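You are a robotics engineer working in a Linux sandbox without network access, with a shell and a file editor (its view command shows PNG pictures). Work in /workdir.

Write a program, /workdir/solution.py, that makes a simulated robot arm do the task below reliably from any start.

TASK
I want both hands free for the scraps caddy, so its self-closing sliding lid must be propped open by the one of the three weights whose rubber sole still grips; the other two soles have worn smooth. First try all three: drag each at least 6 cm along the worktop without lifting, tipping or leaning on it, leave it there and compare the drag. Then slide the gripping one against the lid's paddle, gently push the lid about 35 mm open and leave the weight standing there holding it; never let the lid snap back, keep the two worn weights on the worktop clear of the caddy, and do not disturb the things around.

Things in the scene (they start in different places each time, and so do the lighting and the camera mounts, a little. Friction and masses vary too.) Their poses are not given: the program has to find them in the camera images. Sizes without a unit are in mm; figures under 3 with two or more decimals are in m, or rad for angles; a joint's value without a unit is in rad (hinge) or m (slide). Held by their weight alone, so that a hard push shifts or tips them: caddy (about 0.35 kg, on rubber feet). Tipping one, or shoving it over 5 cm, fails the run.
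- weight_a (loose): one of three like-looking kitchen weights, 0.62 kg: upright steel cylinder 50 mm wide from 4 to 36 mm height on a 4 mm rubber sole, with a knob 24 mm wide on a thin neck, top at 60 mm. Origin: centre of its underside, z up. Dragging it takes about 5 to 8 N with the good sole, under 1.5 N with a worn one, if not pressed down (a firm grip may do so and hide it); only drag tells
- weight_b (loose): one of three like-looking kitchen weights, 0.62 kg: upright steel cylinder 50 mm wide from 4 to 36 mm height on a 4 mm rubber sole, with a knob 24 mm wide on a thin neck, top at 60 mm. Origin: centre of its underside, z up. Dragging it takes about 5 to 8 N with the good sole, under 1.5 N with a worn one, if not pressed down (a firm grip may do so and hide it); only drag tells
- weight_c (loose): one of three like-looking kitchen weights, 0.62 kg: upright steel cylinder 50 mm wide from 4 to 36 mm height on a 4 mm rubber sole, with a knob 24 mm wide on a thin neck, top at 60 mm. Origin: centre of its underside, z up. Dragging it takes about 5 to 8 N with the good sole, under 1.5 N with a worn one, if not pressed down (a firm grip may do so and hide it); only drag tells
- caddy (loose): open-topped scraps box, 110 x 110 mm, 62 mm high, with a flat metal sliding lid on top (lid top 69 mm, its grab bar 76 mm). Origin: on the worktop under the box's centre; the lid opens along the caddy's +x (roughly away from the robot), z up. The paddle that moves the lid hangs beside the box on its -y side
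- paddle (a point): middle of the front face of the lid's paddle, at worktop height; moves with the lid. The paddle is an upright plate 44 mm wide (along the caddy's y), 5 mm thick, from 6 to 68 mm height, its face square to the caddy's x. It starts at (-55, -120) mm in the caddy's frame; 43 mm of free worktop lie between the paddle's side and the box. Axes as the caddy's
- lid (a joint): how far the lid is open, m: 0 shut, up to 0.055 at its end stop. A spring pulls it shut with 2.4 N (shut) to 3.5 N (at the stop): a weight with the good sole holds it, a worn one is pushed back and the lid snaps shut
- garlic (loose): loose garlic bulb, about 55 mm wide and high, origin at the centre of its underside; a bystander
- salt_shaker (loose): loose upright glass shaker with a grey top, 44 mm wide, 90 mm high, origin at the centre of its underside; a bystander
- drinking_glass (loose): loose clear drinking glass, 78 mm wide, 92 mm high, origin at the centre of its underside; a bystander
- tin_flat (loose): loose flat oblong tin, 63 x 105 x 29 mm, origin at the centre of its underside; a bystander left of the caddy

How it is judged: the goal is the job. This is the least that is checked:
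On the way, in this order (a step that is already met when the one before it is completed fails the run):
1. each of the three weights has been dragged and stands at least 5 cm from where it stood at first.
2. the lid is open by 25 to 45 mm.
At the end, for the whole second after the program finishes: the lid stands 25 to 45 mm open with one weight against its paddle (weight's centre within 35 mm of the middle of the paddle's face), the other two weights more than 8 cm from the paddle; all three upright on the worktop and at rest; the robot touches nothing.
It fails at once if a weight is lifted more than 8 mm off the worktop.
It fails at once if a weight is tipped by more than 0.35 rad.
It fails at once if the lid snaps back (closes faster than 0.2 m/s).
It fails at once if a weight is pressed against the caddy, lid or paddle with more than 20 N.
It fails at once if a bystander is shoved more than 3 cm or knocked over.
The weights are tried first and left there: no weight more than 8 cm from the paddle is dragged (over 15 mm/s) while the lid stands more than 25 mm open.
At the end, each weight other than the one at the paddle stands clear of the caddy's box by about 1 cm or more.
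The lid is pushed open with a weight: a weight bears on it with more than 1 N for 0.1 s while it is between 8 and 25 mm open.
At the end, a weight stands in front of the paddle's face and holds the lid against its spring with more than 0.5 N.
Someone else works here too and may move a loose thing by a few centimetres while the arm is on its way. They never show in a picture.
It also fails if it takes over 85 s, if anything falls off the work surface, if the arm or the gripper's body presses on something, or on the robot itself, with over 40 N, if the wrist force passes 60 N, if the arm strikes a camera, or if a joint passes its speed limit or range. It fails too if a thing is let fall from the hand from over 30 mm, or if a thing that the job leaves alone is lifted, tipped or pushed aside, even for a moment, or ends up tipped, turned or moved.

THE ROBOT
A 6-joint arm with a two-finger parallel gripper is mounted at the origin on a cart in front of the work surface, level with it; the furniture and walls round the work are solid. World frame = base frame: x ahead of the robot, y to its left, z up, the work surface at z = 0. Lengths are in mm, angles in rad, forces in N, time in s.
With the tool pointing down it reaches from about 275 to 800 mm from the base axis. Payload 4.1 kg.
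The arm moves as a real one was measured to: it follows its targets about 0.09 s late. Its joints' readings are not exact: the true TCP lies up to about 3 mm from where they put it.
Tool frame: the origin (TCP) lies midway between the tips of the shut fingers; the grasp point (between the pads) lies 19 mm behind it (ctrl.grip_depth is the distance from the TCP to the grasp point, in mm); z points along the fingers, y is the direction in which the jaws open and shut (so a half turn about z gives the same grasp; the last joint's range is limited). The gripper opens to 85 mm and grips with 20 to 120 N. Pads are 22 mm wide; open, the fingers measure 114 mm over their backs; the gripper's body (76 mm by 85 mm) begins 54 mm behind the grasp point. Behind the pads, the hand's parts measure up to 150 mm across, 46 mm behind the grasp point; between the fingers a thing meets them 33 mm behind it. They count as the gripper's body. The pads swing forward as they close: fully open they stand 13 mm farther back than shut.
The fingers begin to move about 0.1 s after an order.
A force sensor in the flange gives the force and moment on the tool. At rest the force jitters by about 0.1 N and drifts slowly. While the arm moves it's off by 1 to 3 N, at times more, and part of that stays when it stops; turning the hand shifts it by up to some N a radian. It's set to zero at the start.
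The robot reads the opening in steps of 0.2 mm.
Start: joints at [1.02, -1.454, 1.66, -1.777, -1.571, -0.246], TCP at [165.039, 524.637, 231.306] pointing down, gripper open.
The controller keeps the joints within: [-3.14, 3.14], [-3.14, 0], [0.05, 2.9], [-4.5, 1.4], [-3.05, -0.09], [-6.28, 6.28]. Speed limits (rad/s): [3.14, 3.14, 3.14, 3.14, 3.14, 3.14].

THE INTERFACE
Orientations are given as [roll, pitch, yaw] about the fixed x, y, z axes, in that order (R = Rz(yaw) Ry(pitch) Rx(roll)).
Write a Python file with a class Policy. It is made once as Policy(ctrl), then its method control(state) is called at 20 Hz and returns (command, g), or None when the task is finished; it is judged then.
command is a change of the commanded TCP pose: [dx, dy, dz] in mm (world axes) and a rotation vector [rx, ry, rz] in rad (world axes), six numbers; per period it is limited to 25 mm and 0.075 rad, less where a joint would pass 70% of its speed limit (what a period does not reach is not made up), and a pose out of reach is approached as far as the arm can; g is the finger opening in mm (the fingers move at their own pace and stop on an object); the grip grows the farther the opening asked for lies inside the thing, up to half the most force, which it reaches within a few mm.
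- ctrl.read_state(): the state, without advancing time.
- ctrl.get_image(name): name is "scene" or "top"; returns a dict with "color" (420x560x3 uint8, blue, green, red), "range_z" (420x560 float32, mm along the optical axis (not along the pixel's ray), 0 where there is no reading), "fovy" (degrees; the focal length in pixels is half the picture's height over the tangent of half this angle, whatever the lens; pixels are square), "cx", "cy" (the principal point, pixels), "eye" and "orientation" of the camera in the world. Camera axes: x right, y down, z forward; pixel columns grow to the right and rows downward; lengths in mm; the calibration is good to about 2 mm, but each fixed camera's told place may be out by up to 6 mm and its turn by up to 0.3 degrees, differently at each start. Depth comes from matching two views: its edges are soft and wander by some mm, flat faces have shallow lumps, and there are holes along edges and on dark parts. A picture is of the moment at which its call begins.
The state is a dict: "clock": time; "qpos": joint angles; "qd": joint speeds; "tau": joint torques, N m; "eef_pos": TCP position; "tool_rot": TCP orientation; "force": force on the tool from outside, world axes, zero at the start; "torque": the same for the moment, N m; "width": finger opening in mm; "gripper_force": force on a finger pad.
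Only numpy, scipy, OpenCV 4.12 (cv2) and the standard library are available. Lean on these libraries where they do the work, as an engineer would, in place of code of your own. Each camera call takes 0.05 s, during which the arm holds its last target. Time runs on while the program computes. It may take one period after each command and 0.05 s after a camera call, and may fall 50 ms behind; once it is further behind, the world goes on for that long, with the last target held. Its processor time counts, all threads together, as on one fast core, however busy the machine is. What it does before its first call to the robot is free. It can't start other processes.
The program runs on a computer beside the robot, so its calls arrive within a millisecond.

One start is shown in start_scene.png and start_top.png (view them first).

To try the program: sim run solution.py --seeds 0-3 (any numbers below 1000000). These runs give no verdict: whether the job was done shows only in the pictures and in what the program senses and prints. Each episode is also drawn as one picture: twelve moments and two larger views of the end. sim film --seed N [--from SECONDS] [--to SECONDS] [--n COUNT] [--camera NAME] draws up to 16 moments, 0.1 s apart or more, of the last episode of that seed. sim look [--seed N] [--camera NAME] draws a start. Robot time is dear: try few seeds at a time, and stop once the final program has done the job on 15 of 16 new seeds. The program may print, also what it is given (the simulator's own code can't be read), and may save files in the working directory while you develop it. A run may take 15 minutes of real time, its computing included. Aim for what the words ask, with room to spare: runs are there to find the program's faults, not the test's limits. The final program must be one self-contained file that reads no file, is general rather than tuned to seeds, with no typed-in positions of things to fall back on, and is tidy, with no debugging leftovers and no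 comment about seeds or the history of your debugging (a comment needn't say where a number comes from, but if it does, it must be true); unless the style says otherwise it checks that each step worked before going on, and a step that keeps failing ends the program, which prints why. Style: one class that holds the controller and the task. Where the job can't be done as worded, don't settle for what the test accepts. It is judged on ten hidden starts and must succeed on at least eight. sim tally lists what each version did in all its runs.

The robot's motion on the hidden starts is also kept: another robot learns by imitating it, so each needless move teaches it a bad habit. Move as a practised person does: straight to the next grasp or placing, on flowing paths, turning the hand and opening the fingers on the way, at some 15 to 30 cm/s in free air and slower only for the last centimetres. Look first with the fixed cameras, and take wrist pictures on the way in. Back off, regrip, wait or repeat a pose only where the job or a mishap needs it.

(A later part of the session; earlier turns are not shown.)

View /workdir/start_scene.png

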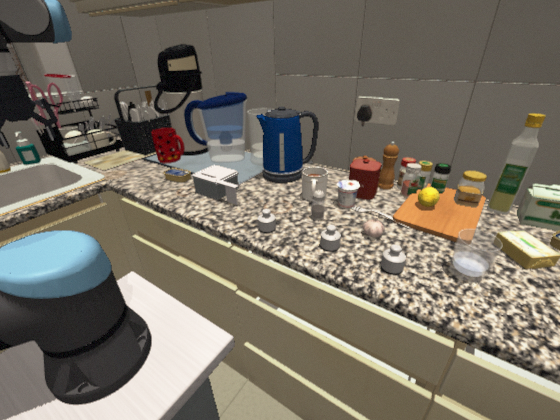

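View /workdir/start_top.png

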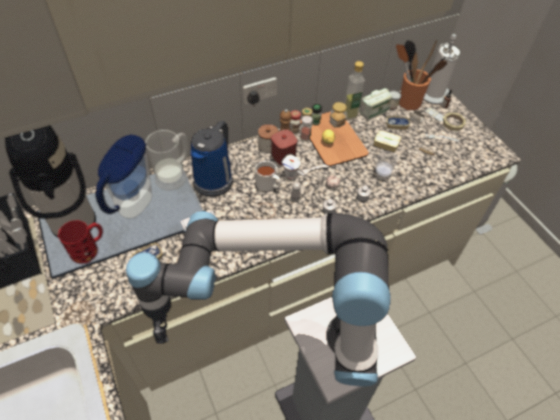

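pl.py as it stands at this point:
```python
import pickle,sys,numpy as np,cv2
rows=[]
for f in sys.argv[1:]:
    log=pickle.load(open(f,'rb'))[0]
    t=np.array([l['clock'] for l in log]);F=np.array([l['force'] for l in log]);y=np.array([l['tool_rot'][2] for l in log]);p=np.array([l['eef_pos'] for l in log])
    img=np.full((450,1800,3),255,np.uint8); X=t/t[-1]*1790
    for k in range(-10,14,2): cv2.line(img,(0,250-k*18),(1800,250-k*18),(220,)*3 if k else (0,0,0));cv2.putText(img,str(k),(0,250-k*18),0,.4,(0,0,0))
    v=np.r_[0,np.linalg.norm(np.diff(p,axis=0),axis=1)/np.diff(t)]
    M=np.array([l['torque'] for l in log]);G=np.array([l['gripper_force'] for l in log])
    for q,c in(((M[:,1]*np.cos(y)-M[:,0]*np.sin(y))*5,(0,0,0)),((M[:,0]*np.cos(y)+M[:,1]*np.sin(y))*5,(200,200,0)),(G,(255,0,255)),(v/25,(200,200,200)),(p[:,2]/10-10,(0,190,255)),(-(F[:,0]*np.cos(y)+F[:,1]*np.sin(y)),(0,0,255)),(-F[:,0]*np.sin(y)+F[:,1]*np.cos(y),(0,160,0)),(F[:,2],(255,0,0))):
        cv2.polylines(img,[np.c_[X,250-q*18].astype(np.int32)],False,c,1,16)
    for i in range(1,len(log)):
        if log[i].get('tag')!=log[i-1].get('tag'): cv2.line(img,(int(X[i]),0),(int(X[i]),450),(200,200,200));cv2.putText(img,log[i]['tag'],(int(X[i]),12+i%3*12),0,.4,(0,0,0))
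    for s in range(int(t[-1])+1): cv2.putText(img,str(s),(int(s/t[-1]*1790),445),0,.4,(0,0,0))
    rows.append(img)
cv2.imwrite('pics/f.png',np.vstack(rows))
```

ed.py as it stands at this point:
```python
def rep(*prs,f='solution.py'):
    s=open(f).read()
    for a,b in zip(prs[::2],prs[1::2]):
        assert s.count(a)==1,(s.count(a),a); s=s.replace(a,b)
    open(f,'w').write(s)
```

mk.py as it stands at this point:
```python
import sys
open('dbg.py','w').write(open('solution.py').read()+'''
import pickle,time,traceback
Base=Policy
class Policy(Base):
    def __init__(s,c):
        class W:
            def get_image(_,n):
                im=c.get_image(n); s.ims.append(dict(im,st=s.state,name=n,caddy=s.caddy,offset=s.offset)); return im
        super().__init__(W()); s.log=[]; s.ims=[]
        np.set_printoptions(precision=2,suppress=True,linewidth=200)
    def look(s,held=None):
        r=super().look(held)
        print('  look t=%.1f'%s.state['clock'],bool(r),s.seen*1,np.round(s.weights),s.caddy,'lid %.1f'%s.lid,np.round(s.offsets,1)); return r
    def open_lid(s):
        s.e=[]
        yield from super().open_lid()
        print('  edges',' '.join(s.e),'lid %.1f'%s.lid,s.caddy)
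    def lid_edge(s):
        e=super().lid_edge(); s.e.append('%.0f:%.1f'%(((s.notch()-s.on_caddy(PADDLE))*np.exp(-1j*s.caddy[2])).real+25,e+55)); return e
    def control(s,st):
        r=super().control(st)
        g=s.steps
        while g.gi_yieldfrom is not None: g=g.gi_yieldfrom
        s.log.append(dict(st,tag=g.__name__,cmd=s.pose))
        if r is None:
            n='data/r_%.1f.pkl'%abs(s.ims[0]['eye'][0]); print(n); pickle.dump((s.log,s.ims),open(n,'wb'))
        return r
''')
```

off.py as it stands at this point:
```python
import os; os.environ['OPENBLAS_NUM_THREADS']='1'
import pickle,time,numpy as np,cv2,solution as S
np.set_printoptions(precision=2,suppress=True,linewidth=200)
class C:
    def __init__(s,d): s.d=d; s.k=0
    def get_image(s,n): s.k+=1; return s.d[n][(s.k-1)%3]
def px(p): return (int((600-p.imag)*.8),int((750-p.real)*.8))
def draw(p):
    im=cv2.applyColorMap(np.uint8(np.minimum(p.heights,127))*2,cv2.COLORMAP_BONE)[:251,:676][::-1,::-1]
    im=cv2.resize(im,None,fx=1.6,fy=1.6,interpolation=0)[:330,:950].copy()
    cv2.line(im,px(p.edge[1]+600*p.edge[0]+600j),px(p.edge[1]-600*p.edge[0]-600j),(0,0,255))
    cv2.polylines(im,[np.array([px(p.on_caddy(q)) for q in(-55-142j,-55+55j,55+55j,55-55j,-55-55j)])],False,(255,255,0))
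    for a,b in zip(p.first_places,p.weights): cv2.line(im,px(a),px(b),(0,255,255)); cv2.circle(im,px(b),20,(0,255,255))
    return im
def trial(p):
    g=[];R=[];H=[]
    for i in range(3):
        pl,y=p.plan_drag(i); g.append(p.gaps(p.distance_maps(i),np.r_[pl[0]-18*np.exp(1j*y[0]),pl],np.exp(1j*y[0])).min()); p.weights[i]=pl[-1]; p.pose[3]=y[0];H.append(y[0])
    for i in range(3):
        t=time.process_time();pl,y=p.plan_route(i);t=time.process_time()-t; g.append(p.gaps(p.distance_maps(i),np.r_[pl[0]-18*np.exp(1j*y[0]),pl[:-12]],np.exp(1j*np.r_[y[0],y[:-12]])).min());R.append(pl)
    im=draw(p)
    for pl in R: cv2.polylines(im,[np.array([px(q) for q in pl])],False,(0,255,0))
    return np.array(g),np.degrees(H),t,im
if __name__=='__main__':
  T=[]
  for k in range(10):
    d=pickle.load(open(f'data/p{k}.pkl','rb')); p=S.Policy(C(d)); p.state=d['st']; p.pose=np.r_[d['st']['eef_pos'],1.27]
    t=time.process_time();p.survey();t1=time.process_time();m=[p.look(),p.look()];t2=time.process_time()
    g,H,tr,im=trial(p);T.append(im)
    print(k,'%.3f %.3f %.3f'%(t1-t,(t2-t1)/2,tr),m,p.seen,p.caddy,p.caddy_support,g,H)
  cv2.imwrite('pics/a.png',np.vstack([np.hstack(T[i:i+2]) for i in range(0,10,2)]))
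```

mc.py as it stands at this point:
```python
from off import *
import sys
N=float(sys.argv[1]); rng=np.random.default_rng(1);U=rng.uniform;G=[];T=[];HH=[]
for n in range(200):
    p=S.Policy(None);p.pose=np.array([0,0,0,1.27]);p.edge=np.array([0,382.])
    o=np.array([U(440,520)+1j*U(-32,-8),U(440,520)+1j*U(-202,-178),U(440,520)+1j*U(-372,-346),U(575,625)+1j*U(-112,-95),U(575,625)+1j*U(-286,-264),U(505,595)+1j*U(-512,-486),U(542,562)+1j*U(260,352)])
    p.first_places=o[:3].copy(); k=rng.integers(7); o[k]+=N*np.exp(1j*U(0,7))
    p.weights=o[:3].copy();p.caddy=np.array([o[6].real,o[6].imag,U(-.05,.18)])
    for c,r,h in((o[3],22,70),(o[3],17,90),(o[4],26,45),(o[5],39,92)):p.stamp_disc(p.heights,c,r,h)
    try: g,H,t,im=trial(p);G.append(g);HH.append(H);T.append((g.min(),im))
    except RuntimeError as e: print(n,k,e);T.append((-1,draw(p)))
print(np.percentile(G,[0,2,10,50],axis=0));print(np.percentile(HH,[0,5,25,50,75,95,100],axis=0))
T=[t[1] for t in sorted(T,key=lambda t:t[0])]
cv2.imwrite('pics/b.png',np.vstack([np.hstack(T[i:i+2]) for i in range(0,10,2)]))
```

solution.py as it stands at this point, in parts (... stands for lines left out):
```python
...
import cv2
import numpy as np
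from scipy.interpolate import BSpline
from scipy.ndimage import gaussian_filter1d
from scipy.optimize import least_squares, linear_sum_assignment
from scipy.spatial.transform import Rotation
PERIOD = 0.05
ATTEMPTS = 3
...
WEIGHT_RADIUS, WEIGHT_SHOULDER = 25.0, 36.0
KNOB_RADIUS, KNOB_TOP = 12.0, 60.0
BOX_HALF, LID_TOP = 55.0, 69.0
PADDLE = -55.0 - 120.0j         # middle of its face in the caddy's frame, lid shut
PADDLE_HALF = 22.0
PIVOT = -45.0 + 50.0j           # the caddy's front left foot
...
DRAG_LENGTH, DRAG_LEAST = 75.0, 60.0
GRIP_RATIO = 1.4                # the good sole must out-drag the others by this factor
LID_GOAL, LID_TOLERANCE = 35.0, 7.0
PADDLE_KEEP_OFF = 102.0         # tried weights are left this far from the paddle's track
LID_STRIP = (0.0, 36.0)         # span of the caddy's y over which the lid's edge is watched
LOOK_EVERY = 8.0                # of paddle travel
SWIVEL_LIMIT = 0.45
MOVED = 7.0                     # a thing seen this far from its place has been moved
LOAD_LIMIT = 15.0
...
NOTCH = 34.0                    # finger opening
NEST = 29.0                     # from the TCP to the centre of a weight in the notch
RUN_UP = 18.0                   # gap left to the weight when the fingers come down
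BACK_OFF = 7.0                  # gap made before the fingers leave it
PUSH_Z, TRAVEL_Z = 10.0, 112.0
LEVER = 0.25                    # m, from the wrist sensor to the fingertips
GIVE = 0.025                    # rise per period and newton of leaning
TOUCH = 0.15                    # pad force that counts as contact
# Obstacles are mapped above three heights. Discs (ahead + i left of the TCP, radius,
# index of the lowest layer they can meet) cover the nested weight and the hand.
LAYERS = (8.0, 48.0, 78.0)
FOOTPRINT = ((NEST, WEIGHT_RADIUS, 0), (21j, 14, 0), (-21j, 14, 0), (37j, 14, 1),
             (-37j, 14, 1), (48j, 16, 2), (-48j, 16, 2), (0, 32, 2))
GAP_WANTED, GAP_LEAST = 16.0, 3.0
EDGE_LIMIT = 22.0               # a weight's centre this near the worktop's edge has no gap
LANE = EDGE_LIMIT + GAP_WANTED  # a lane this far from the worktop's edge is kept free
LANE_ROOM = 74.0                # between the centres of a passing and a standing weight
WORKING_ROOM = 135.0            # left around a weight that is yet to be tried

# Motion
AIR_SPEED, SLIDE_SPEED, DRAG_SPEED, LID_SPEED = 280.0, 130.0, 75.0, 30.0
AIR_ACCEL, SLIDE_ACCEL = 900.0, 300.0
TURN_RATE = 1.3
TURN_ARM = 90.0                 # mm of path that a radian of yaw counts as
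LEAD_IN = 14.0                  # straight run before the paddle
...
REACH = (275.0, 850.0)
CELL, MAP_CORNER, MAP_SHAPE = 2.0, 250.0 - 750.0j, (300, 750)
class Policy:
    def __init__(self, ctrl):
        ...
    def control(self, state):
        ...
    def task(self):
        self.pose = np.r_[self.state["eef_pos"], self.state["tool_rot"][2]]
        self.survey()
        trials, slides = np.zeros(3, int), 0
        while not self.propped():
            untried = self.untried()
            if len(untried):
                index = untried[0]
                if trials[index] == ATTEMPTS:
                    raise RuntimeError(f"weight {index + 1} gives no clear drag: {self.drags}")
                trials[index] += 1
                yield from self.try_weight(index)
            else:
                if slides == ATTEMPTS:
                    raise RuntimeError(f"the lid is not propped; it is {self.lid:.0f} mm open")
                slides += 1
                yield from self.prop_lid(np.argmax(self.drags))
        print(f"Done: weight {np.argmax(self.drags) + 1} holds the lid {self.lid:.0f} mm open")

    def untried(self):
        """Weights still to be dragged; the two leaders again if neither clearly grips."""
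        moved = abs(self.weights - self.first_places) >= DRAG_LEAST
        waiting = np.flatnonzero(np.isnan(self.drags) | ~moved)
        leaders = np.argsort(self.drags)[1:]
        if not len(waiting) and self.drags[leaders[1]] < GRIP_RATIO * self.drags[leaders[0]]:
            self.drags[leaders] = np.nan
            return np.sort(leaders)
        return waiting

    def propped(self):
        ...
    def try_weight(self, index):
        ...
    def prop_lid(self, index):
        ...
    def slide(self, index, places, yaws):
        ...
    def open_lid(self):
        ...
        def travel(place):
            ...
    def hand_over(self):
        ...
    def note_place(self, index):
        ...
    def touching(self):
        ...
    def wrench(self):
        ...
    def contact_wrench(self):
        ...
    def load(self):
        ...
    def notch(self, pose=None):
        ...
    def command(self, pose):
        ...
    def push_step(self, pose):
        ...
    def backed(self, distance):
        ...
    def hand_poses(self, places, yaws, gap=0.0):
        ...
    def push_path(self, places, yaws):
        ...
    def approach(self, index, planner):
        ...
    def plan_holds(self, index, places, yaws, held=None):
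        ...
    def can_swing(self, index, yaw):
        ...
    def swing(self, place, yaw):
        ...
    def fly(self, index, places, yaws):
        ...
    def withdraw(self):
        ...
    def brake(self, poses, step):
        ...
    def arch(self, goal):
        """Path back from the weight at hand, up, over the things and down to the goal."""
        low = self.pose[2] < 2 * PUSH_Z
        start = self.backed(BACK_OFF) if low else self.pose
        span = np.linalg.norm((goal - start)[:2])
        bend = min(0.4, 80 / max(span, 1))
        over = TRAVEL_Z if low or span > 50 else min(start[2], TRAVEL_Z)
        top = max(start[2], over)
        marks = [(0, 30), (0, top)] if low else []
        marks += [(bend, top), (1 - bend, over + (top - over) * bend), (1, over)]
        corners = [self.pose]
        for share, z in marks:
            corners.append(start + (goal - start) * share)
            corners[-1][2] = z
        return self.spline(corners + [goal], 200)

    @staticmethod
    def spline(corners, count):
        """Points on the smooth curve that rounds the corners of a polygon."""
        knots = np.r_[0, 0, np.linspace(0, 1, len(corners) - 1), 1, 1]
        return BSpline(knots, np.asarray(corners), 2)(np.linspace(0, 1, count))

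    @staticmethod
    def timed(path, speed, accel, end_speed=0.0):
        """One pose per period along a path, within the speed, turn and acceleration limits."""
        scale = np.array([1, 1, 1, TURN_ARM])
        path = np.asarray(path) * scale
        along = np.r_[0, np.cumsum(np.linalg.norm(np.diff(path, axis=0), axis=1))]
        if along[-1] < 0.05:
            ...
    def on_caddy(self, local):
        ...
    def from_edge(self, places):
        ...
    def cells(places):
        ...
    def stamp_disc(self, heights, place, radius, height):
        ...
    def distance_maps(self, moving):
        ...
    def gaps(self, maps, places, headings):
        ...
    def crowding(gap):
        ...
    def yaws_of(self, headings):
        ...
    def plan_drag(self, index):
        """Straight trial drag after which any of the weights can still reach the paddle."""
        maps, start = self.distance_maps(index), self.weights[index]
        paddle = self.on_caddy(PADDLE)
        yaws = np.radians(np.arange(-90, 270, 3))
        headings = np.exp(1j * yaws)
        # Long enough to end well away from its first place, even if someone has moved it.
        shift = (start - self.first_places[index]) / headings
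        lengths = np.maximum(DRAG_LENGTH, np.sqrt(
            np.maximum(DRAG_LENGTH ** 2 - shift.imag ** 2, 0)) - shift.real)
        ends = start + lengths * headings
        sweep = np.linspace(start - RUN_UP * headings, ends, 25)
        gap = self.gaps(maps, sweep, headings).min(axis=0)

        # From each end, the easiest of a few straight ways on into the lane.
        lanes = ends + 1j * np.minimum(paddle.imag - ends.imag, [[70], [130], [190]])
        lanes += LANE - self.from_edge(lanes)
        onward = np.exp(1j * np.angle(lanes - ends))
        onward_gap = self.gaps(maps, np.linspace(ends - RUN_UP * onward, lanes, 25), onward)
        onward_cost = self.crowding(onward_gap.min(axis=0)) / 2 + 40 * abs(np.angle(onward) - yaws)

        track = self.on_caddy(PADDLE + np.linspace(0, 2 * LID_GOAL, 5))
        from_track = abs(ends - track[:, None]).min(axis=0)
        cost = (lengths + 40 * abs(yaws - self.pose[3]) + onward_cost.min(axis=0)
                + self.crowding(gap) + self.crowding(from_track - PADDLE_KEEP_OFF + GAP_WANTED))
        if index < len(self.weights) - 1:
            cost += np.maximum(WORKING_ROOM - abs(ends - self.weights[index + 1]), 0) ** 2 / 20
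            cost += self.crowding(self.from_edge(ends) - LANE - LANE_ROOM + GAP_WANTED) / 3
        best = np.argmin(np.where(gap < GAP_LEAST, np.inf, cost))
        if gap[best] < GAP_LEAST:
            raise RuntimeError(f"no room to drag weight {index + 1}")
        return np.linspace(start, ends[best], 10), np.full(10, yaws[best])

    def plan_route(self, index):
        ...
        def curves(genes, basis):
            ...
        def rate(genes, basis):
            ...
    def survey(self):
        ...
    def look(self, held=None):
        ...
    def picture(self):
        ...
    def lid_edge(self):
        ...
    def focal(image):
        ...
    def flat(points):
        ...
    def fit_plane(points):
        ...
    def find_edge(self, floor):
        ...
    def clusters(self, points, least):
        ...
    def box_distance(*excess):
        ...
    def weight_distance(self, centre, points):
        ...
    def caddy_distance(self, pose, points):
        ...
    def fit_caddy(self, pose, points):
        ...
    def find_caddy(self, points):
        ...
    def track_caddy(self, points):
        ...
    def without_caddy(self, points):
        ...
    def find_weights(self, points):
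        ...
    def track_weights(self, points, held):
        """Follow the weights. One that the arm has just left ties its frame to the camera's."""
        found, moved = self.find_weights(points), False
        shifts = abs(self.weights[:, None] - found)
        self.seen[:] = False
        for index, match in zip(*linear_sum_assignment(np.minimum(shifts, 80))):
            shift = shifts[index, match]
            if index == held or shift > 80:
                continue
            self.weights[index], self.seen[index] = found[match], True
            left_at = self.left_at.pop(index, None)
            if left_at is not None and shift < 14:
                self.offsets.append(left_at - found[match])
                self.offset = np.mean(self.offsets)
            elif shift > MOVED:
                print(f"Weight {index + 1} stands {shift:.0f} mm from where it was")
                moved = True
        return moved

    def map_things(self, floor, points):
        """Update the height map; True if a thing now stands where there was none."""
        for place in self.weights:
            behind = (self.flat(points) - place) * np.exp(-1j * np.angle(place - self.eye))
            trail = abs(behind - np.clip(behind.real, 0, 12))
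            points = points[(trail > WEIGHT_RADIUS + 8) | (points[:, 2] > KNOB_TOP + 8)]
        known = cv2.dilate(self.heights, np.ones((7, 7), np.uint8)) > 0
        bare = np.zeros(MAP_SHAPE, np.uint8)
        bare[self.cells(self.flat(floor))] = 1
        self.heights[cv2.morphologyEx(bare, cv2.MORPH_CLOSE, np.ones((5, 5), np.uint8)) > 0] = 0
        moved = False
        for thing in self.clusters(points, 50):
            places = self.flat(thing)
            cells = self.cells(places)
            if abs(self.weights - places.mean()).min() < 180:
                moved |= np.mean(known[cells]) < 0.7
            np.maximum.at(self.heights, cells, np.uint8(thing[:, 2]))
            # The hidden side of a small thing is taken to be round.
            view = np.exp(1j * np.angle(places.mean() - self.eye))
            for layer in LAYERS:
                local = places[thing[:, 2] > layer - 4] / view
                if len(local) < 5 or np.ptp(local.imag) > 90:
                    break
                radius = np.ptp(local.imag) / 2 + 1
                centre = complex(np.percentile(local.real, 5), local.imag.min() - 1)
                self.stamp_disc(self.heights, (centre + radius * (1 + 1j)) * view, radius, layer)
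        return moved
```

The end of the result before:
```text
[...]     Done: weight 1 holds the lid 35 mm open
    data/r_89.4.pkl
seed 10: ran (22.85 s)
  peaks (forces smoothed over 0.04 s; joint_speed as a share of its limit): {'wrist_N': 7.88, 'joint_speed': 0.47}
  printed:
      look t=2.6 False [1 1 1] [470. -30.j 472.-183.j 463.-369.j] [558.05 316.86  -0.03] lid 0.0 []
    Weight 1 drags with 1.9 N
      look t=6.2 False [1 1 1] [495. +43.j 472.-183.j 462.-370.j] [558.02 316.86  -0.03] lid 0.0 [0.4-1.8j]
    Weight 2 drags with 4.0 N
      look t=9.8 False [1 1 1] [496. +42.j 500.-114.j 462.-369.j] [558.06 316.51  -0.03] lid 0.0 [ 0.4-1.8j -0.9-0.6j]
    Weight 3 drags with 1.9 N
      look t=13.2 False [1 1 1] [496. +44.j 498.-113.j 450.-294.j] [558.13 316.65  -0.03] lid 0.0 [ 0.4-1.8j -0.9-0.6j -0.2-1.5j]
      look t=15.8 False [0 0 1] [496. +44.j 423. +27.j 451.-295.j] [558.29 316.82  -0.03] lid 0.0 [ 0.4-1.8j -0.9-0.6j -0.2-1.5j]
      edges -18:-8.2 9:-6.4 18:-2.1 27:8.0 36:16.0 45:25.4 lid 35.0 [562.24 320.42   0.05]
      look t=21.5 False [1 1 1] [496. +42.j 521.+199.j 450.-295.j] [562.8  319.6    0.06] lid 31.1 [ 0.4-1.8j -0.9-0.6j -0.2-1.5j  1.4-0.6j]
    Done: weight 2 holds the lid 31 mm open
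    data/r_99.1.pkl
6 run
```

```bash
cd /workdir; cat > clr.py <<'E'
from off import *
import sys
for f in sys.argv[1:]:
    log,ims=pickle.load(open(f,'rb')); p=S.Policy(C({'scene':[ims[0]]*3})); p.state=ims[0]['st']; p.survey(); _,P=p.picture()
    for w in p.weights: P=P[abs(p.flat(P)-w)>45]
    P=P[P[:,0]<700]; off=ims[-1]['offset']; best={}
    for l in log:
        q=(p.flat(P)+off-complex(*l['eef_pos'][:2]))*np.exp(-1j*l['tool_rot'][2]); r=P[:,2]-l['eef_pos'][2]
        d=p.box_distance(abs(q.real)-np.interp(r,[0,40,80,125],[11,13,22,38]),abs(q.imag)-np.interp(r,[0,38,50,80,95],[32,33,50,62,69]),-r).min()
        best[l['tag']]=min(best.get(l['tag'],999),round(d))
    fl=[l['gripper_force'] for i,l in enumerate(log) if i>6 and all(m['tag']=='fly' for m in log[i-6:i+1])]
    print(f,best,'fly pad force',max(fl),'z',np.ptp([l['eef_pos'][2] for i,l in enumerate(log) if l['gripper_force']>.5]).round(2))
E
python3 clr.py data/r_*; mv data/r_* old
cp dbg.py f1.py; cat >> f1.py <<'E'
B2=Policy
class Policy(B2):
    def try_weight(s,i):
        yield from super().try_weight(i)
        if i==2: s.drags[2]=9
E
cp dbg.py f2.py; cat >> f2.py <<'E'
B2=Policy
class Policy(B2):
    n=0;m=0;k=0
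    def survey(s):
        super().survey(); s.weights[0]+=-15+20j; s.first_places[0]=s.weights[0]
    def look(s,held=None):
        if held is not None and s.m==0: s.m=1; s.caddy=s.caddy+[0,25,0]; r=super().look(held); s.caddy=s.caddy+[0,9,0]; return r
        return super().look(held)
    def open_lid(s):
        global LID_GOAL
        s.n+=1; LID_GOAL=20. if s.n==1 else 35.
        yield from super().open_lid(); LID_GOAL=35.
E
sim run f1.py --seeds 4; sim run f2.py --seeds 1; python3 pl.py data/r_*; python3 clr.py data/r_*
```

View /workdir/pics/f.png

```text
data/r_100.8.pkl {'fly': 18, 'try_weight': 20, 'slide': -7, 'open_lid': -17, 'hand_over': -16, 'withdraw': -16, 'task': 40} fly pad force 0.0 z 0.87
data/r_68.2.pkl {'fly': 27, 'try_weight': 25, 'slide': 46, 'open_lid': -8, 'hand_over': -10, 'withdraw': -9, 'task': 41} fly pad force 0.0 z 2.72
data/r_79.0.pkl {'fly': 59, 'try_weight': 57, 'slide': 39, 'open_lid': -17, 'hand_over': -17, 'withdraw': -17, 'task': 39} fly pad force 0.0 z 3.04
data/r_89.4.pkl {'fly': 21, 'try_weight': 38, 'slide': 19, 'open_lid': 4, 'hand_over': 1, 'withdraw': 2, 'task': 46} fly pad force 0.0 z 0.97
data/r_99.1.pkl {'fly': 21, 'try_weight': 22, 'slide': 19, 'open_lid': -10, 'hand_over': -13, 'withdraw': -11, 'task': 41} fly pad force 0.0 z 2.97
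data/r_99.8.pkl {'fly': 26, 'try_weight': 26, 'slide': 28, 'open_lid': 1, 'hand_over': -1, 'withdraw': 0, 'task': 46} fly pad force 0.0 z 0.89
seed 4: ran (25.9 s)
  peaks (forces smoothed over 0.04 s; joint_speed as a share of its limit): {'wrist_N': 6.21, 'joint_speed': 0.47}
  printed:
      look t=2.5 False [1 1 1] [442. -14.j 500.-185.j 508.-347.j] [551.82 305.25   0.09] lid 0.0 []
    Weight 1 drags with 5.1 N
      look t=7.6 False [1 1 1] [486. +41.j 500.-186.j 508.-347.j] [551.83 305.2    0.09] lid 0.0 [4.7+0.9j]
    Weight 2 drags with 2.0 N
      look t=10.8 False [1 1 1] [486. +42.j 485.-257.j 508.-348.j] [551.9  305.07   0.09] lid 0.0 [4.7+0.9j 4.3-0.5j]
    Weight 3 drags with 2.1 N
      look t=14.8 False [1 1 0] [486. +41.j 486.-257.j 455.-401.j] [551.67 304.84   0.09] lid 0.0 [4.7+0.9j 4.3-0.5j]
      look t=18.6 False [0 1 0] [486. +41.j 486.-257.j 413. +12.j] [551.8  304.92   0.09] lid 0.0 [4.7+0.9j 4.3-0.5j]
      edges -18:-17.0 8:-14.1 17:-3.4 26:4.6 35:13.4 lid 35.2 [553.38 306.68   0.13]
    Weight 3 stands 37 mm from where it was
      look t=24.6 True [1 1 1] [486. +42.j 485.-256.j 487.+178.j] [552.76 305.47   0.1 ] lid 0.0 [4.7+0.9j 4.3-0.5j]
    Stopped: even the weight with the most drag does not hold the lid
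    data/r_74.5.pkl
seed 4 drawn, picture: /workdir/pics/film_27_4.png
1 run
seed 1: ran (28.05 s)
  peaks (forces smoothed over 0.04 s; joint_speed as a share of its limit): {'wrist_N': 11.75, 'joint_speed': 0.45}
  printed:
    Weight 1 stands 26 mm from where it was
      look t=2.5 True [1 1 1] [495. -11.j 513.-194.j 506.-347.j] [553.18 324.85   0.15] lid 0.0 []
      look t=2.8 False [1 1 1] [495. -11.j 513.-195.j 506.-347.j] [553.07 324.93   0.15] lid 0.0 []
    Weight 1 drags with 1.8 N
      look t=7.0 False [1 1 1] [507. +77.j 513.-194.j 507.-348.j] [553.04 325.01   0.15] lid 0.0 [-1.9+4.2j]
    Weight 2 drags with 4.2 N
      look t=10.7 False [1 1 1] [506. +77.j 499.-118.j 506.-347.j] [553.08 325.35   0.15] lid 0.0 [-1.9+4.2j  0.3+2.1j]
    Weight 3 drags with 1.9 N
      look t=13.9 False [1 1 1] [506. +76.j 499.-118.j 480.-275.j] [553.13 325.18   0.15] lid 0.0 [-1.9+4.2j  0.3+2.1j -1.4+1.3j]
    The caddy has been moved
      look t=16.1 True [1 0 1] [507. +76.j 446. +16.j 480.-276.j] [553.52 324.3    0.14] lid 0.0 [-1.9+4.2j  0.3+2.1j -1.4+1.3j]
    The caddy has been moved
      look t=17.1 True [1 1 1] [507. +77.j 440. +31.j 480.-276.j] [553.62 325.13   0.14] lid 0.0 [-1.9+4.2j  0.3+2.1j -1.4+1.3j -0.9+4.9j]
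      look t=17.4 False [1 1 1] [506. +77.j 440. +32.j 480.-275.j] [553.43 325.25   0.14] lid 0.0 [-1.9+4.2j  0.3+2.1j -1.4+1.3j -0.9+4.9j]
      edges -18:-9.2 8:-7.7 17:2.1 26:9.8 lid 20.0 [555.5  327.86   0.19]
      look t=23.6 False [1 1 1] [505. +78.j 518.+200.j 480.-276.j] [554.99 326.27   0.18] lid 19.9 [-1.9+4.2j  0.3+2.1j -1.4+1.3j -0.9+4.9j  0.9+2.5j]
      look t=23.8 False [1 1 1] [506. +78.j 518.+199.j 480.-276.j] [555.03 326.95   0.17] lid 21.1 [-1.9+4.2j  0.3+2.1j -1.4+1.3j -0.9+4.9j  0.9+2.5j]
      edges 20:9.5 29:16.2 lid 35.2 [555.46 327.5    0.18]
      look t=26.7 False [1 1 1] [506. +78.j 532.+200.j 480.-275.j] [554.98 326.18   0.16] lid 36.5 [-1.9+4.2j  0.3+2.1j -1.4+1.3j -0.9+4.9j  0.9+2.5j  0.2+5.7j]
    Done: weight 2 holds the lid 36 mm open
    data/r_69.7.pkl
seed 1 drawn, picture: /workdir/pics/film_28_1.png
1 run
data/r_69.7.pkl {'fly': 4, 'brake': 111, 'try_weight': 4, 'slide': 12, 'withdraw': -4, 'open_lid': -3, 'hand_over': -5, 'task': 42} fly pad force 0.0 z 2.86
data/r_74.5.pkl {'fly': 13, 'try_weight': 11, 'swing': 33, 'slide': 50, 'open_lid': -3, 'hand_over': -5, 'withdraw': 19, 'task': 58} fly pad force 0.0 z 1.29
```

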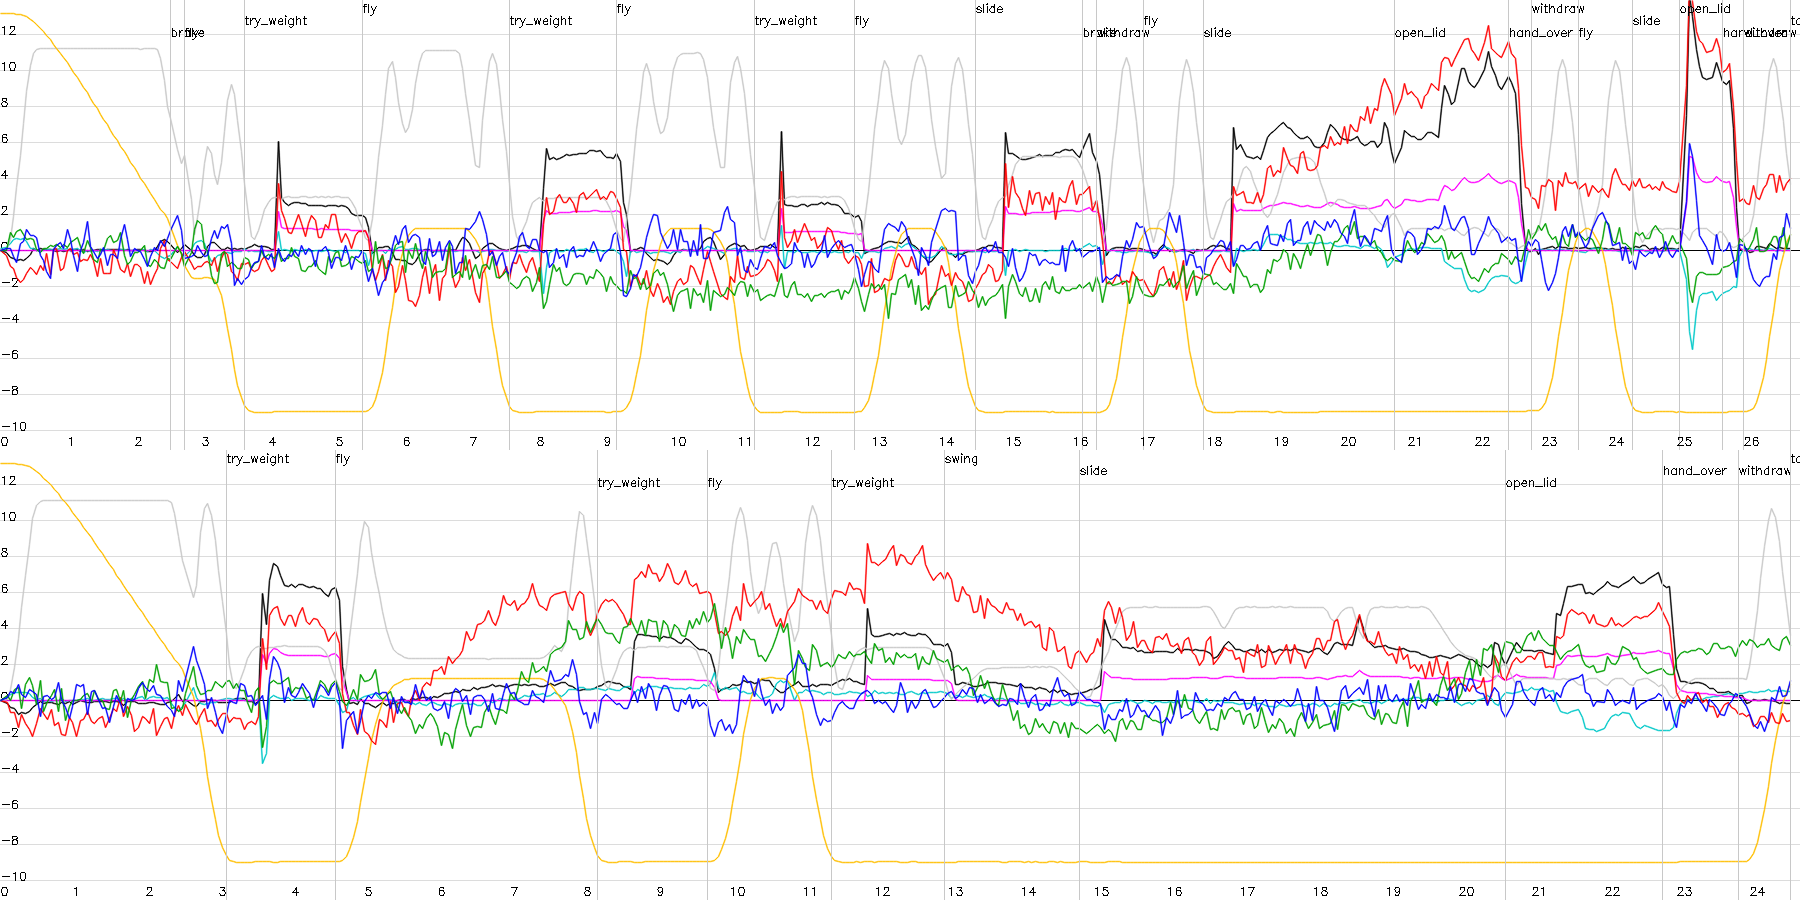

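```bash
cd /workdir; python3 - <<'E'
from ed import rep
rep("    P=P[P[:,0]<700]","""    P=np.vstack(p.clusters(P,30)); L=(p.flat(P)-p.on_caddy(0))*np.exp(-1j*p.caddy[2]); P=P[~((abs(L.real+30)<45)&(L.imag<-58)&(L.imag>-160))]
    P=P[P[:,0]<700]""",f='clr.py')
import pickle,numpy as np
for f in('old/r_79.0.pkl','old/r_99.1.pkl'):
    log=pickle.load(open(f,'rb'))[0];print(f)
    i=[k for k,l in enumerate(log) if l['tag']=='slide'][0]
    print([round(l['force'][2],1) for l in log[i:i+10]])
    for k in range(i,len(log)-4,6):
        L=log[k:k+6];l=L[0];y=l['tool_rot'][2]
        print(l['tag'],'z %.2f yaw %.2f Fz %.2f g %.2f'%(l['eef_pos'][2],y,np.mean([m['force'][2] for m in L]),np.mean([m['gripper_force'] for m in L])))
E
python3 clr.py data/r_* old/r_{100.8,68.2,79.0,89.4,99.1,99.8,90.6,85.9}.pkl
```

```text
old/r_79.0.pkl
[np.float64(-0.7), np.float64(-0.6), np.float64(-0.2), np.float64(-0.3), np.float64(-0.6), np.float64(0.4), np.float64(-0.1), np.float64(0.2), np.float64(0.5), np.float64(-1.1)]
slide z 13.36 yaw 1.95 Fz -0.32 g 0.00
slide z 9.95 yaw 1.95 Fz -0.16 g 1.15
slide z 10.08 yaw 1.95 Fz -0.18 g 2.25
slide z 10.04 yaw 1.94 Fz -0.07 g 2.30
slide z 9.99 yaw 1.94 Fz 0.05 g 2.46
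slide z 9.92 yaw 1.83 Fz 0.63 g 2.57
slide z 9.90 yaw 1.47 Fz 1.68 g 2.52
slide z 9.97 yaw 1.08 Fz 0.97 g 2.08
slide z 10.03 yaw 0.70 Fz 0.75 g 2.06
slide z 10.02 yaw 0.32 Fz 0.86 g 2.39
slide z 10.05 yaw 0.16 Fz 0.35 g 2.58
open_lid z 10.10 yaw 0.15 Fz -0.02 g 2.61
open_lid z 10.09 yaw 0.15 Fz 1.25 g 3.43
open_lid z 10.08 yaw 0.15 Fz 0.51 g 3.34
open_lid z 10.14 yaw 0.20 Fz 0.67 g 3.64
open_lid z 10.16 yaw 0.25 Fz 0.54 g 3.89
open_lid z 10.21 yaw 0.29 Fz 0.88 g 3.96
open_lid z 10.24 yaw 0.27 Fz 0.60 g 3.88
open_lid z 10.29 yaw 0.28 Fz -0.47 g 3.20
hand_over z 10.60 yaw 0.28 Fz -0.40 g 0.01
withdraw z 21.04 yaw 0.28 Fz -0.85 g 0.00
old/r_99.1.pkl
[np.float64(-1.1), np.float64(-0.6), np.float64(0.1), np.float64(0.3), np.float64(0.2), np.float64(-0.1), np.float64(-0.6), np.float64(-0.4), np.float64(-0.2), np.float64(-0.5)]
slide z 13.40 yaw 2.13 Fz -0.19 g 0.00
slide z 9.98 yaw 2.13 Fz -0.53 g 1.12
slide z 10.14 yaw 2.13 Fz -1.21 g 1.91
slide z 10.04 yaw 2.13 Fz -1.04 g 2.01
slide z 9.91 yaw 2.13 Fz -0.30 g 2.04
slide z 9.90 yaw 2.10 Fz 0.00 g 2.20
slide z 9.87 yaw 1.86 Fz 0.18 g 2.24
slide z 9.88 yaw 1.65 Fz 0.57 g 2.24
slide z 9.93 yaw 1.55 Fz 0.03 g 2.17
slide z 9.93 yaw 1.47 Fz 0.56 g 2.13
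slide z 9.94 yaw 1.27 Fz 0.31 g 2.14
slide z 9.95 yaw 0.90 Fz 0.58 g 1.93
slide z 9.99 yaw 0.51 Fz -0.53 g 1.67
slide z 9.98 yaw 0.14 Fz 0.60 g 2.04
slide z 9.96 yaw -0.03 Fz 0.04 g 2.43
open_lid z 10.05 yaw -0.03 Fz -0.39 g 2.36
open_lid z 10.04 yaw -0.03 Fz 0.98 g 3.15
open_lid z 10.10 yaw -0.03 Fz 0.27 g 3.15
open_lid z 10.08 yaw 0.01 Fz 0.37 g 3.54
open_lid z 10.15 yaw 0.05 Fz 0.18 g 3.53
open_lid z 10.21 yaw 0.04 Fz -0.01 g 3.54
open_lid z 10.23 yaw 0.05 Fz -0.14 g 3.02
hand_over z 10.51 yaw 0.05 Fz -0.80 g 0.01
withdraw z 20.95 yaw 0.05 Fz -0.67 g 0.00
data/r_69.7.pkl {'fly': 4, 'brake': 111, 'try_weight': 4, 'slide': 22, 'withdraw': 13, 'open_lid': 14, 'hand_over': 13, 'task': 59} fly pad force 0.0 z 2.86
data/r_74.5.pkl {'fly': 13, 'try_weight': 11, 'swing': 33, 'slide': 50, 'open_lid': 10, 'hand_over': 9, 'withdraw': 26, 'task': 69} fly pad force 0.0 z 1.29
old/r_100.8.pkl {'fly': 22, 'try_weight': 22, 'slide': 57, 'open_lid': 5, 'hand_over': 5, 'withdraw': 5, 'task': 51} fly pad force 0.0 z 0.87
old/r_68.2.pkl {'fly': 27, 'try_weight': 25, 'slide': 46, 'open_lid': 12, 'hand_over': 11, 'withdraw': 12, 'task': 58} fly pad force 0.0 z 2.72
old/r_79.0.pkl {'fly': 59, 'try_weight': 57, 'slide': 58, 'open_lid': 9, 'hand_over': 9, 'withdraw': 9, 'task': 54} fly pad force 0.0 z 3.04
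old/r_89.4.pkl {'fly': 47, 'try_weight': 46, 'slide': 60, 'open_lid': 12, 'hand_over': 11, 'withdraw': 12, 'task': 57} fly pad force 0.0 z 0.97
old/r_99.1.pkl {'fly': 37, 'try_weight': 45, 'slide': 34, 'open_lid': 12, 'hand_over': 11, 'withdraw': 12, 'task': 57} fly pad force 0.0 z 2.97
old/r_99.8.pkl {'fly': 26, 'try_weight': 26, 'slide': 58, 'open_lid': 11, 'hand_over': 10, 'withdraw': 11, 'task': 57} fly pad force 0.0 z 0.89
old/r_90.6.pkl {'fly': 29, 'try_weight': 25, 'brake': 77, 'slide': 25, 'open_lid': 8, 'hand_over': 6, 'withdraw': 8, 'task': 53} fly pad force 0.0 z 0.99
old/r_85.9.pkl {'fly': 18, 'try_weight': 15, 'slide': 32, 'open_lid': 8, 'hand_over': 8, 'withdraw': 8, 'task': 53} fly pad force 0.0 z 3.15
```

```bash
cd /workdir; python3 - <<'E'
from ed import rep
s=open('solution.py').read()
def seg(a,b): return s[s.index(a):s.index(b)]
rep("marks = [(0, 30), (0, top)] if low else []","marks = [(0, start[2]), (0, 3 * PUSH_Z), (0, top)] if low else []",
"TOUCH = 0.15 ","TOUCH = 0.08 ",
seg("            untried = self.untried()","                trials[index] += 1"),'''            waiting = self.untried() or self.in_the_way()
            if waiting:
                index = waiting[0]
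                if trials[index] == ATTEMPTS:
                    raise RuntimeError(f"weight {index + 1} gives no clear drag or cannot be left "
                                       f"out of the way; drags {self.drags.round(1)} N")
''',
'''            return np.sort(leaders)
        return waiting
''','''            return sorted(leaders)
        return list(waiting)

    def in_the_way(self):
        """Worn weights that block the gripping one's lane to the paddle."""
        ahead = self.weights.imag > self.weights[np.argmax(self.drags)].imag + 2 * WEIGHT_RADIUS
        return list(np.flatnonzero(ahead & (self.into_lane(self.weights) > GAP_WANTED)))
''',
'''    @staticmethod
    def cells(''','''    def into_lane(self, places):
        """How far weights standing at these places cut into the room wanted for the lane."""
        return np.maximum(LANE + LANE_ROOM - self.from_edge(places), 0)

    @staticmethod
    def cells(''',
'''            cost += self.crowding(self.from_edge(ends) - LANE - LANE_ROOM + GAP_WANTED) / 3
''','''            # Blocking the lane only costs a second drag, unless this is that second drag.
            blocking = 160 if np.isnan(self.drags[index]) else 1e4
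            cut = self.into_lane(ends)
            cost += np.where(cut < GAP_WANTED - GAP_LEAST, cut ** 2 / 3, blocking)
''',
'"""Straight trial drag after which any of the weights can still reach the paddle."""','"""Straight drag, if possible one after which any weight can still reach the paddle."""',
seg("                radius = np.ptp(local.imag) / 2 + 1","        return moved\n\0") if 0 else '''                radius = np.ptp(local.imag) / 2 + 1
                centre = complex(np.percentile(local.real, 5), local.imag.min() - 1)
                self.stamp_disc(self.heights, (centre + radius * (1 + 1j)) * view, radius, layer)
''','''                radius = np.ptp(local.imag) / 2
                centre = complex(np.percentile(local.real, 5) + radius, local.imag.min() + radius)
                self.stamp_disc(self.heights, centre * view, radius + BYSTANDER_MARGIN, layer)
''',
"GAP_WANTED, GAP_LEAST = 16.0, 3.0\n","GAP_WANTED, GAP_LEAST = 16.0, 3.0\nBYSTANDER_MARGIN = 6.0\n",
)
rep("    for i in range(3):\n        t=time","""    for i in range(3):
        p.drags=np.ones(3);p.drags[i]=5;W=p.weights.copy()
        for _ in range(4):
            if p.in_the_way(): b=p.in_the_way()[0];p.weights[b]=p.plan_drag(b)[0][-1];print('r%d'%i,end=' ')
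        t=time""",";R.append(pl)",";R.append(pl);p.weights=W",f='off.py')
rep("p.stamp_disc(p.heights,c,r,h)","p.stamp_disc(p.heights,c,r+4,h)",f='mc.py')
E
python3 off.py; python3 mc.py 25; python3 mk.py; mv data/r_* old; cat solution.py | sed -n 1,260p; awk 'length>100' solution.py
```

```text
0 0.080 0.057 0.059 [np.False_, np.False_] [ True  True  True] [544.87 318.97   0.16] 928 [38.57 13.37  8.96 19.58 11.36  6.58] [ 81. 108.  93.]
1 0.064 0.045 0.056 [np.False_, np.False_] [ True  True  True] [559.86 325.45   0.  ] 807 [42.92 31.94 34.57 20.   13.79 11.  ] [93. 54. 96.]
r2 2 0.072 0.042 0.043 [np.False_, np.False_] [ True  True  True] [553.38 324.86   0.14] 939 [36.2   8.18 30.94 19.18 14.58 11.  ] [ 87. 129. 123.]
r2 3 0.044 0.042 0.058 [np.False_, np.False_] [ True  True  True] [551.71 304.67   0.09] 984 [30.07 17.76 44.91 20.   13.36  7.39] [ 51. 123. 123.]
r1 r2 4 0.057 0.036 0.045 [np.False_, np.False_] [ True  True  True] [545.13 266.34   0.04] 996 [33.34 31.33 29.39 18.79 18.79 10.97] [123. 105. 108.]
5 0.054 0.045 0.065 [np.False_, np.False_] [ True  True  True] [546.6  346.22   0.15] 915 [44.99 36.58 39.49 19.18 12.97 11.  ] [63. 57. 99.]
6 0.061 0.045 0.066 [np.False_, np.False_] [ True  True  True] [551.39 349.85   0.16] 941 [19.4  48.91 18.56 19.18 12.58 10.58] [108.  93. 102.]
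7 0.057 0.044 0.064 [np.False_, np.False_] [ True  True  True] [559.58 302.55   0.  ] 850 [37.73 23.79 24.55 18.   12.58  8.58] [ 78. 105. 108.]
8 0.049 0.041 0.065 [np.False_, np.False_] [ True  True  True] [556.7  332.74  -0.02] 822 [33.1  13.37 38.88 18.   10.97  7.39] [ 54. 111. 108.]
9 0.040 0.030 0.042 [np.False_, np.False_] [ True  True  True] [553.46 318.38   0.12] 1014 [45.73 33.36 36.14 19.97 13.39  9.39] [78. 90. 96.]
r2 r2 r2 r2 r2 r2 r2 r2 r2 r2 r2 r2 r2 [[10.18  8.2   4.58 12.18  8.97  6.97]
 [13.37 13.75  9.36 14.99 10.17  7.  ]
 [16.89 18.15 14.11 17.   11.36  8.56]
 [39.48 37.57 30.85 19.29 12.97 11.  ]]
[[  9.   -30.     0.  ]
 [ 26.85  48.    93.  ]
 [ 57.    63.    99.  ]
 [ 72.    79.5  105.  ]
 [ 87.    96.   111.  ]
 [108.   111.   120.3 ]
 [120.   135.   195.  ]]
"""Prop the caddy's sliding lid open with the weight whose sole still grips.

A weight is never clamped. The half-open fingertips form a notch low behind it,
which centres it and slides it along, so the wrist feels the sole's drag alone.

Units are mm, rad, N and s. A place on the worktop is a complex number x + iy in
the scene camera's idea of the world; a hand pose is [x, y, z, yaw] in the arm's.
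"""
import cv2
import numpy as np
from scipy.interpolate import BSpline
from scipy.ndimage import gaussian_filter1d
from scipy.optimize import least_squares, linear_sum_assignment
from scipy.spatial.transform import Rotation

PERIOD = 0.05
ATTEMPTS = 3

# The things
WEIGHT_RADIUS, WEIGHT_SHOULDER = 25.0, 36.0
KNOB_RADIUS, KNOB_TOP = 12.0, 60.0
BOX_HALF, LID_TOP = 55.0, 69.0
PADDLE = -55.0 - 120.0j         # middle of its face in the caddy's frame, lid shut
PADDLE_HALF = 22.0
PIVOT = -45.0 + 50.0j           # the caddy's front left foot

# The job
DRAG_LENGTH, DRAG_LEAST = 75.0, 60.0
GRIP_RATIO = 1.4                # the good sole must out-drag the others by this factor
LID_GOAL, LID_TOLERANCE = 35.0, 7.0
PADDLE_KEEP_OFF = 102.0         # tried weights are left this far from the paddle's track
LID_STRIP = (0.0, 36.0)         # span of the caddy's y over which the lid's edge is watched
LOOK_EVERY = 8.0                # of paddle travel
SWIVEL_LIMIT = 0.45
MOVED = 7.0                     # a thing seen this far from its place has been moved
LOAD_LIMIT = 15.0

# The hand
NOTCH = 34.0                    # finger opening
NEST = 29.0                     # from the TCP to the centre of a weight in the notch
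RUN_UP = 18.0                   # gap left to the weight when the fingers come down
BACK_OFF = 7.0                  # gap made before the fingers leave it
PUSH_Z, TRAVEL_Z = 10.0, 112.0
LEVER = 0.25                    # m, from the wrist sensor to the fingertips
GIVE = 0.025                    # rise per period and newton of leaning
TOUCH = 0.08                    # pad force that counts as contact
# Obstacles are mapped above three heights. Discs (ahead + i left of the TCP, radius,
# index of the lowest layer they can meet) cover the nested weight and the hand.
LAYERS = (8.0, 48.0, 78.0)
FOOTPRINT = ((NEST, WEIGHT_RADIUS, 0), (21j, 14, 0), (-21j, 14, 0), (37j, 14, 1),
             (-37j, 14, 1), (48j, 16, 2), (-48j, 16, 2), (0, 32, 2))
GAP_WANTED, GAP_LEAST = 16.0, 3.0
BYSTANDER_MARGIN = 6.0
EDGE_LIMIT = 22.0               # a weight's centre this near the worktop's edge has no gap
LANE = EDGE_LIMIT + GAP_WANTED  # a lane this far from the worktop's edge is kept free
LANE_ROOM = 74.0                # between the centres of a passing and a standing weight
WORKING_ROOM = 135.0            # left around a weight that is yet to be tried

# Motion
AIR_SPEED, SLIDE_SPEED, DRAG_SPEED, LID_SPEED = 280.0, 130.0, 75.0, 30.0
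AIR_ACCEL, SLIDE_ACCEL = 900.0, 300.0
TURN_RATE = 1.3
TURN_ARM = 90.0                 # mm of path that a radian of yaw counts as
LEAD_IN = 14.0                  # straight run before the paddle

# The map
REACH = (275.0, 850.0)
CELL, MAP_CORNER, MAP_SHAPE = 2.0, 250.0 - 750.0j, (300, 750)


class Policy:
    def __init__(self, ctrl):
        self.ctrl = ctrl
        self.state = None
        self.pose = None                    # commanded hand pose
        self.untouched = []                 # last wrist readings before the fingers touched
        self.eye = None                     # place under the camera
        self.plane = None                   # worktop height as the camera sees it
        self.edge = None                    # worktop's front edge, x as a line in y
        self.heights = np.zeros(MAP_SHAPE, np.uint8)    # all but weights and caddy
        self.weights = np.zeros(0, complex)
        self.first_places = None
        self.seen = np.zeros(3, bool)       # which weights the last picture showed
        self.drags = np.full(3, np.nan)
        self.caddy = None                   # x, y, yaw
        self.caddy_support = 0              # points that fit it in an unblocked view
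        self.lid = 0.0
        self.left_at = {}                   # weight -> where the arm left it, arm's frame
        self.offsets = []                   # arm's frame minus camera's, one per weight left
        self.offset = 0j
        self.steps = self.task()

    def control(self, state):
        self.state = state
        try:
            return next(self.steps, None)
        except RuntimeError as reason:
            print(f"Stopped: {reason}")
            return None

    # ------------------------------------------------------------------ the task

    def task(self):
        self.pose = np.r_[self.state["eef_pos"], self.state["tool_rot"][2]]
        self.survey()
        trials, slides = np.zeros(3, int), 0
        while not self.propped():
            waiting = self.untried() or self.in_the_way()
            if waiting:
                index = waiting[0]
                if trials[index] == ATTEMPTS:
                    raise RuntimeError(f"weight {index + 1} gives no clear drag or cannot be left "
                                       f"out of the way; drags {self.drags.round(1)} N")
                trials[index] += 1
                yield from self.try_weight(index)
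            else:
                if slides == ATTEMPTS:
                    raise RuntimeError(f"the lid is not propped; it is {self.lid:.0f} mm open")
                slides += 1
                yield from self.prop_lid(np.argmax(self.drags))
        print(f"Done: weight {np.argmax(self.drags) + 1} holds the lid {self.lid:.0f} mm open")

    def untried(self):
        """Weights still to be dragged; the two leaders again if neither clearly grips."""
        moved = abs(self.weights - self.first_places) >= DRAG_LEAST
        waiting = np.flatnonzero(np.isnan(self.drags) | ~moved)
        leaders = np.argsort(self.drags)[1:]
        if not len(waiting) and self.drags[leaders[1]] < GRIP_RATIO * self.drags[leaders[0]]:
            self.drags[leaders] = np.nan
            return sorted(leaders)
        return list(waiting)

    def in_the_way(self):
        """Worn weights that block the gripping one's lane to the paddle."""
        ahead = self.weights.imag > self.weights[np.argmax(self.drags)].imag + 2 * WEIGHT_RADIUS
        return list(np.flatnonzero(ahead & (self.into_lane(self.weights) > GAP_WANTED)))

    def propped(self):
        """Whether the last picture showed the lid open as asked with a weight at its paddle."""
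        if self.lid > LID_GOAL + LID_TOLERANCE:
            raise RuntimeError(f"the lid went too far, to {self.lid:.0f} mm")
        at_paddle = abs(self.weights - self.on_caddy(PADDLE + self.lid)) < WEIGHT_RADIUS + 9
        return self.lid >= LID_GOAL - LID_TOLERANCE and np.any(at_paddle & self.seen)

    def try_weight(self, index):
        """Slide one weight along a straight line, note its drag and let go of it."""
        places, yaws = yield from self.approach(index, self.plan_drag)
        felt = []
        for pose in self.timed(self.push_path(places, yaws), DRAG_SPEED, SLIDE_ACCEL):
            yield self.push_step(pose)
            if self.touching():
                felt.append((self.notch(), self.load()))
            if self.load() > LOAD_LIMIT:
                break
        if felt:
            self.note_place(index)
        if self.touching() and abs(self.weights[index] - felt[0][0]) >= DRAG_LEAST:
            self.drags[index] = np.median([load for _, load in felt[len(felt) // 3:]])
            print(f"Weight {index + 1} drags with {self.drags[index]:.1f} N")
        else:
            print(f"Weight {index + 1} did not slide the whole way")
            yield from self.withdraw()

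    def prop_lid(self, index):
        """Slide the weight to the paddle, push the lid open with it, let go and look."""
        places, yaws = yield from self.approach(index, self.plan_route)
        if (yield from self.slide(index, places, yaws)):
            yield from self.open_lid()
            self.note_place(index)
            yield from self.hand_over()
        else:
            self.note_place(index)
        yield from self.withdraw()

    def slide(self, index, places, yaws):
        """Push along the route and arrive at lid speed; False if that had to be given up."""
        path = self.push_path(places, yaws)
        speeds = np.r_[DRAG_SPEED, DRAG_SPEED, np.full(len(places) - 1, SLIDE_SPEED)]
        poses = self.timed(path, LID_SPEED if self.lid else speeds, SLIDE_ACCEL, LID_SPEED)
        # On a long route, look once more just before the hand comes to hide the caddy.
        look_due = abs(places[-1] - places[0]) > 230
        lost = 0
        for count, pose in enumerate(poses):
            if look_due and abs(places[-1] - self.notch()) < 180:
                look_due = False
                self.weights[index] = self.notch()
                here = np.argmin(abs(places - self.notch()))
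                if not self.plan_holds(index, places[here:], yaws[here:], held=index):
                    yield from self.brake(poses[count:], self.push_step)
                    return False
            yield self.push_step(pose)
            under_way = abs(self.notch() - places[0]) > RUN_UP + 5
            lost = lost + 1 if under_way and not self.touching() else 0
            if lost > 3 or (under_way and self.load() > LOAD_LIMIT):
                print("The weight " + ("left the fingers" if lost else "met something"))
                return False
        return True

    def open_lid(self):
        """Push the paddle until the top camera shows the lid open by LID_GOAL.

        The caddy is light enough to swivel about its front left foot until something
        backs it. The paddle's travel is therefore split into lid travel and swivel, and
        the hand steers with the swivel to keep pushing square.
        """
        first_edge, first_lid, first_yaw = self.lid_edge(), self.lid, self.caddy[2]
        face = self.on_caddy(PADDLE + first_lid)
        paddle_arm, strip_arm = PIVOT.imag - PADDLE.imag, PIVOT.imag - np.mean(LID_STRIP)

        def travel(place):
            return ((place - face) * np.exp(-1j * first_yaw)).real + WEIGHT_RADIUS

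        place, yaw = self.notch(self.pose), self.pose[3]
        swivel, next_look = 0.0, LOOK_EVERY
        while self.load() < LOAD_LIMIT and swivel < SWIVEL_LIMIT:
            pushed = travel(self.notch())
            if pushed > next_look:
                next_look = pushed + LOOK_EVERY
                slid = self.lid_edge() - first_edge
                swivel = max(0.0, (pushed - slid) / (paddle_arm - strip_arm))
            left = LID_GOAL - first_lid + swivel * paddle_arm - travel(place)
            if left < 0.2:
                break
            yaw += np.clip(first_yaw + swivel - yaw, -0.01, 0.01)
            place += min(LID_SPEED, np.sqrt(SLIDE_ACCEL * left)) * PERIOD * np.exp(1j * yaw)
            yield self.push_step(self.hand_poses(place, np.array([yaw]))[0])
        # Not zero, so that the next look measures the lid.
        self.lid = max(1.0, first_lid + travel(place) - swivel * paddle_arm)
        centre = self.on_caddy(PIVOT * (1 - np.exp(1j * swivel)))
        self.caddy = np.r_[centre.real, centre.imag, first_yaw + swivel]

    def hand_over(self):
        """Ease off the weight. Should it follow the fingers, walk the lid shut behind it."""
        start = self.pose
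        for pose in self.timed([start, self.backed(self.lid + 2 * BACK_OFF)],
                               LID_SPEED, SLIDE_ACCEL):
            yield self.command(pose)
            gone = np.linalg.norm(self.state["eef_pos"][:2] - start[:2])
            eased = np.linalg.norm(self.pose - start) > 4
            if eased and gone > 2 and not self.touching():
                break
        if gone > 2 * LID_TOLERANCE:
            yield from self.withdraw()
            raise RuntimeError("even the weight with the most drag does not hold the lid")

    def note_place(self, index):
        self.weights[index] = self.notch(self.pose)
        if self.touching():
            self.left_at[index] = self.weights[index] + self.offset

    # ------------------------------------------------------------------ feeling

    def touching(self):
        return self.state["gripper_force"] > TOUCH

    def wrench(self):
        return np.r_[self.state["force"], self.state["torque"]]

    def contact_wrench(self):
        return self.wrench() - np.median(self.untouched, axis=0)
        rays = (points - image["eye"]) @ Rotation.from_euler("xyz", image["orientation"]).as_matrix()
```

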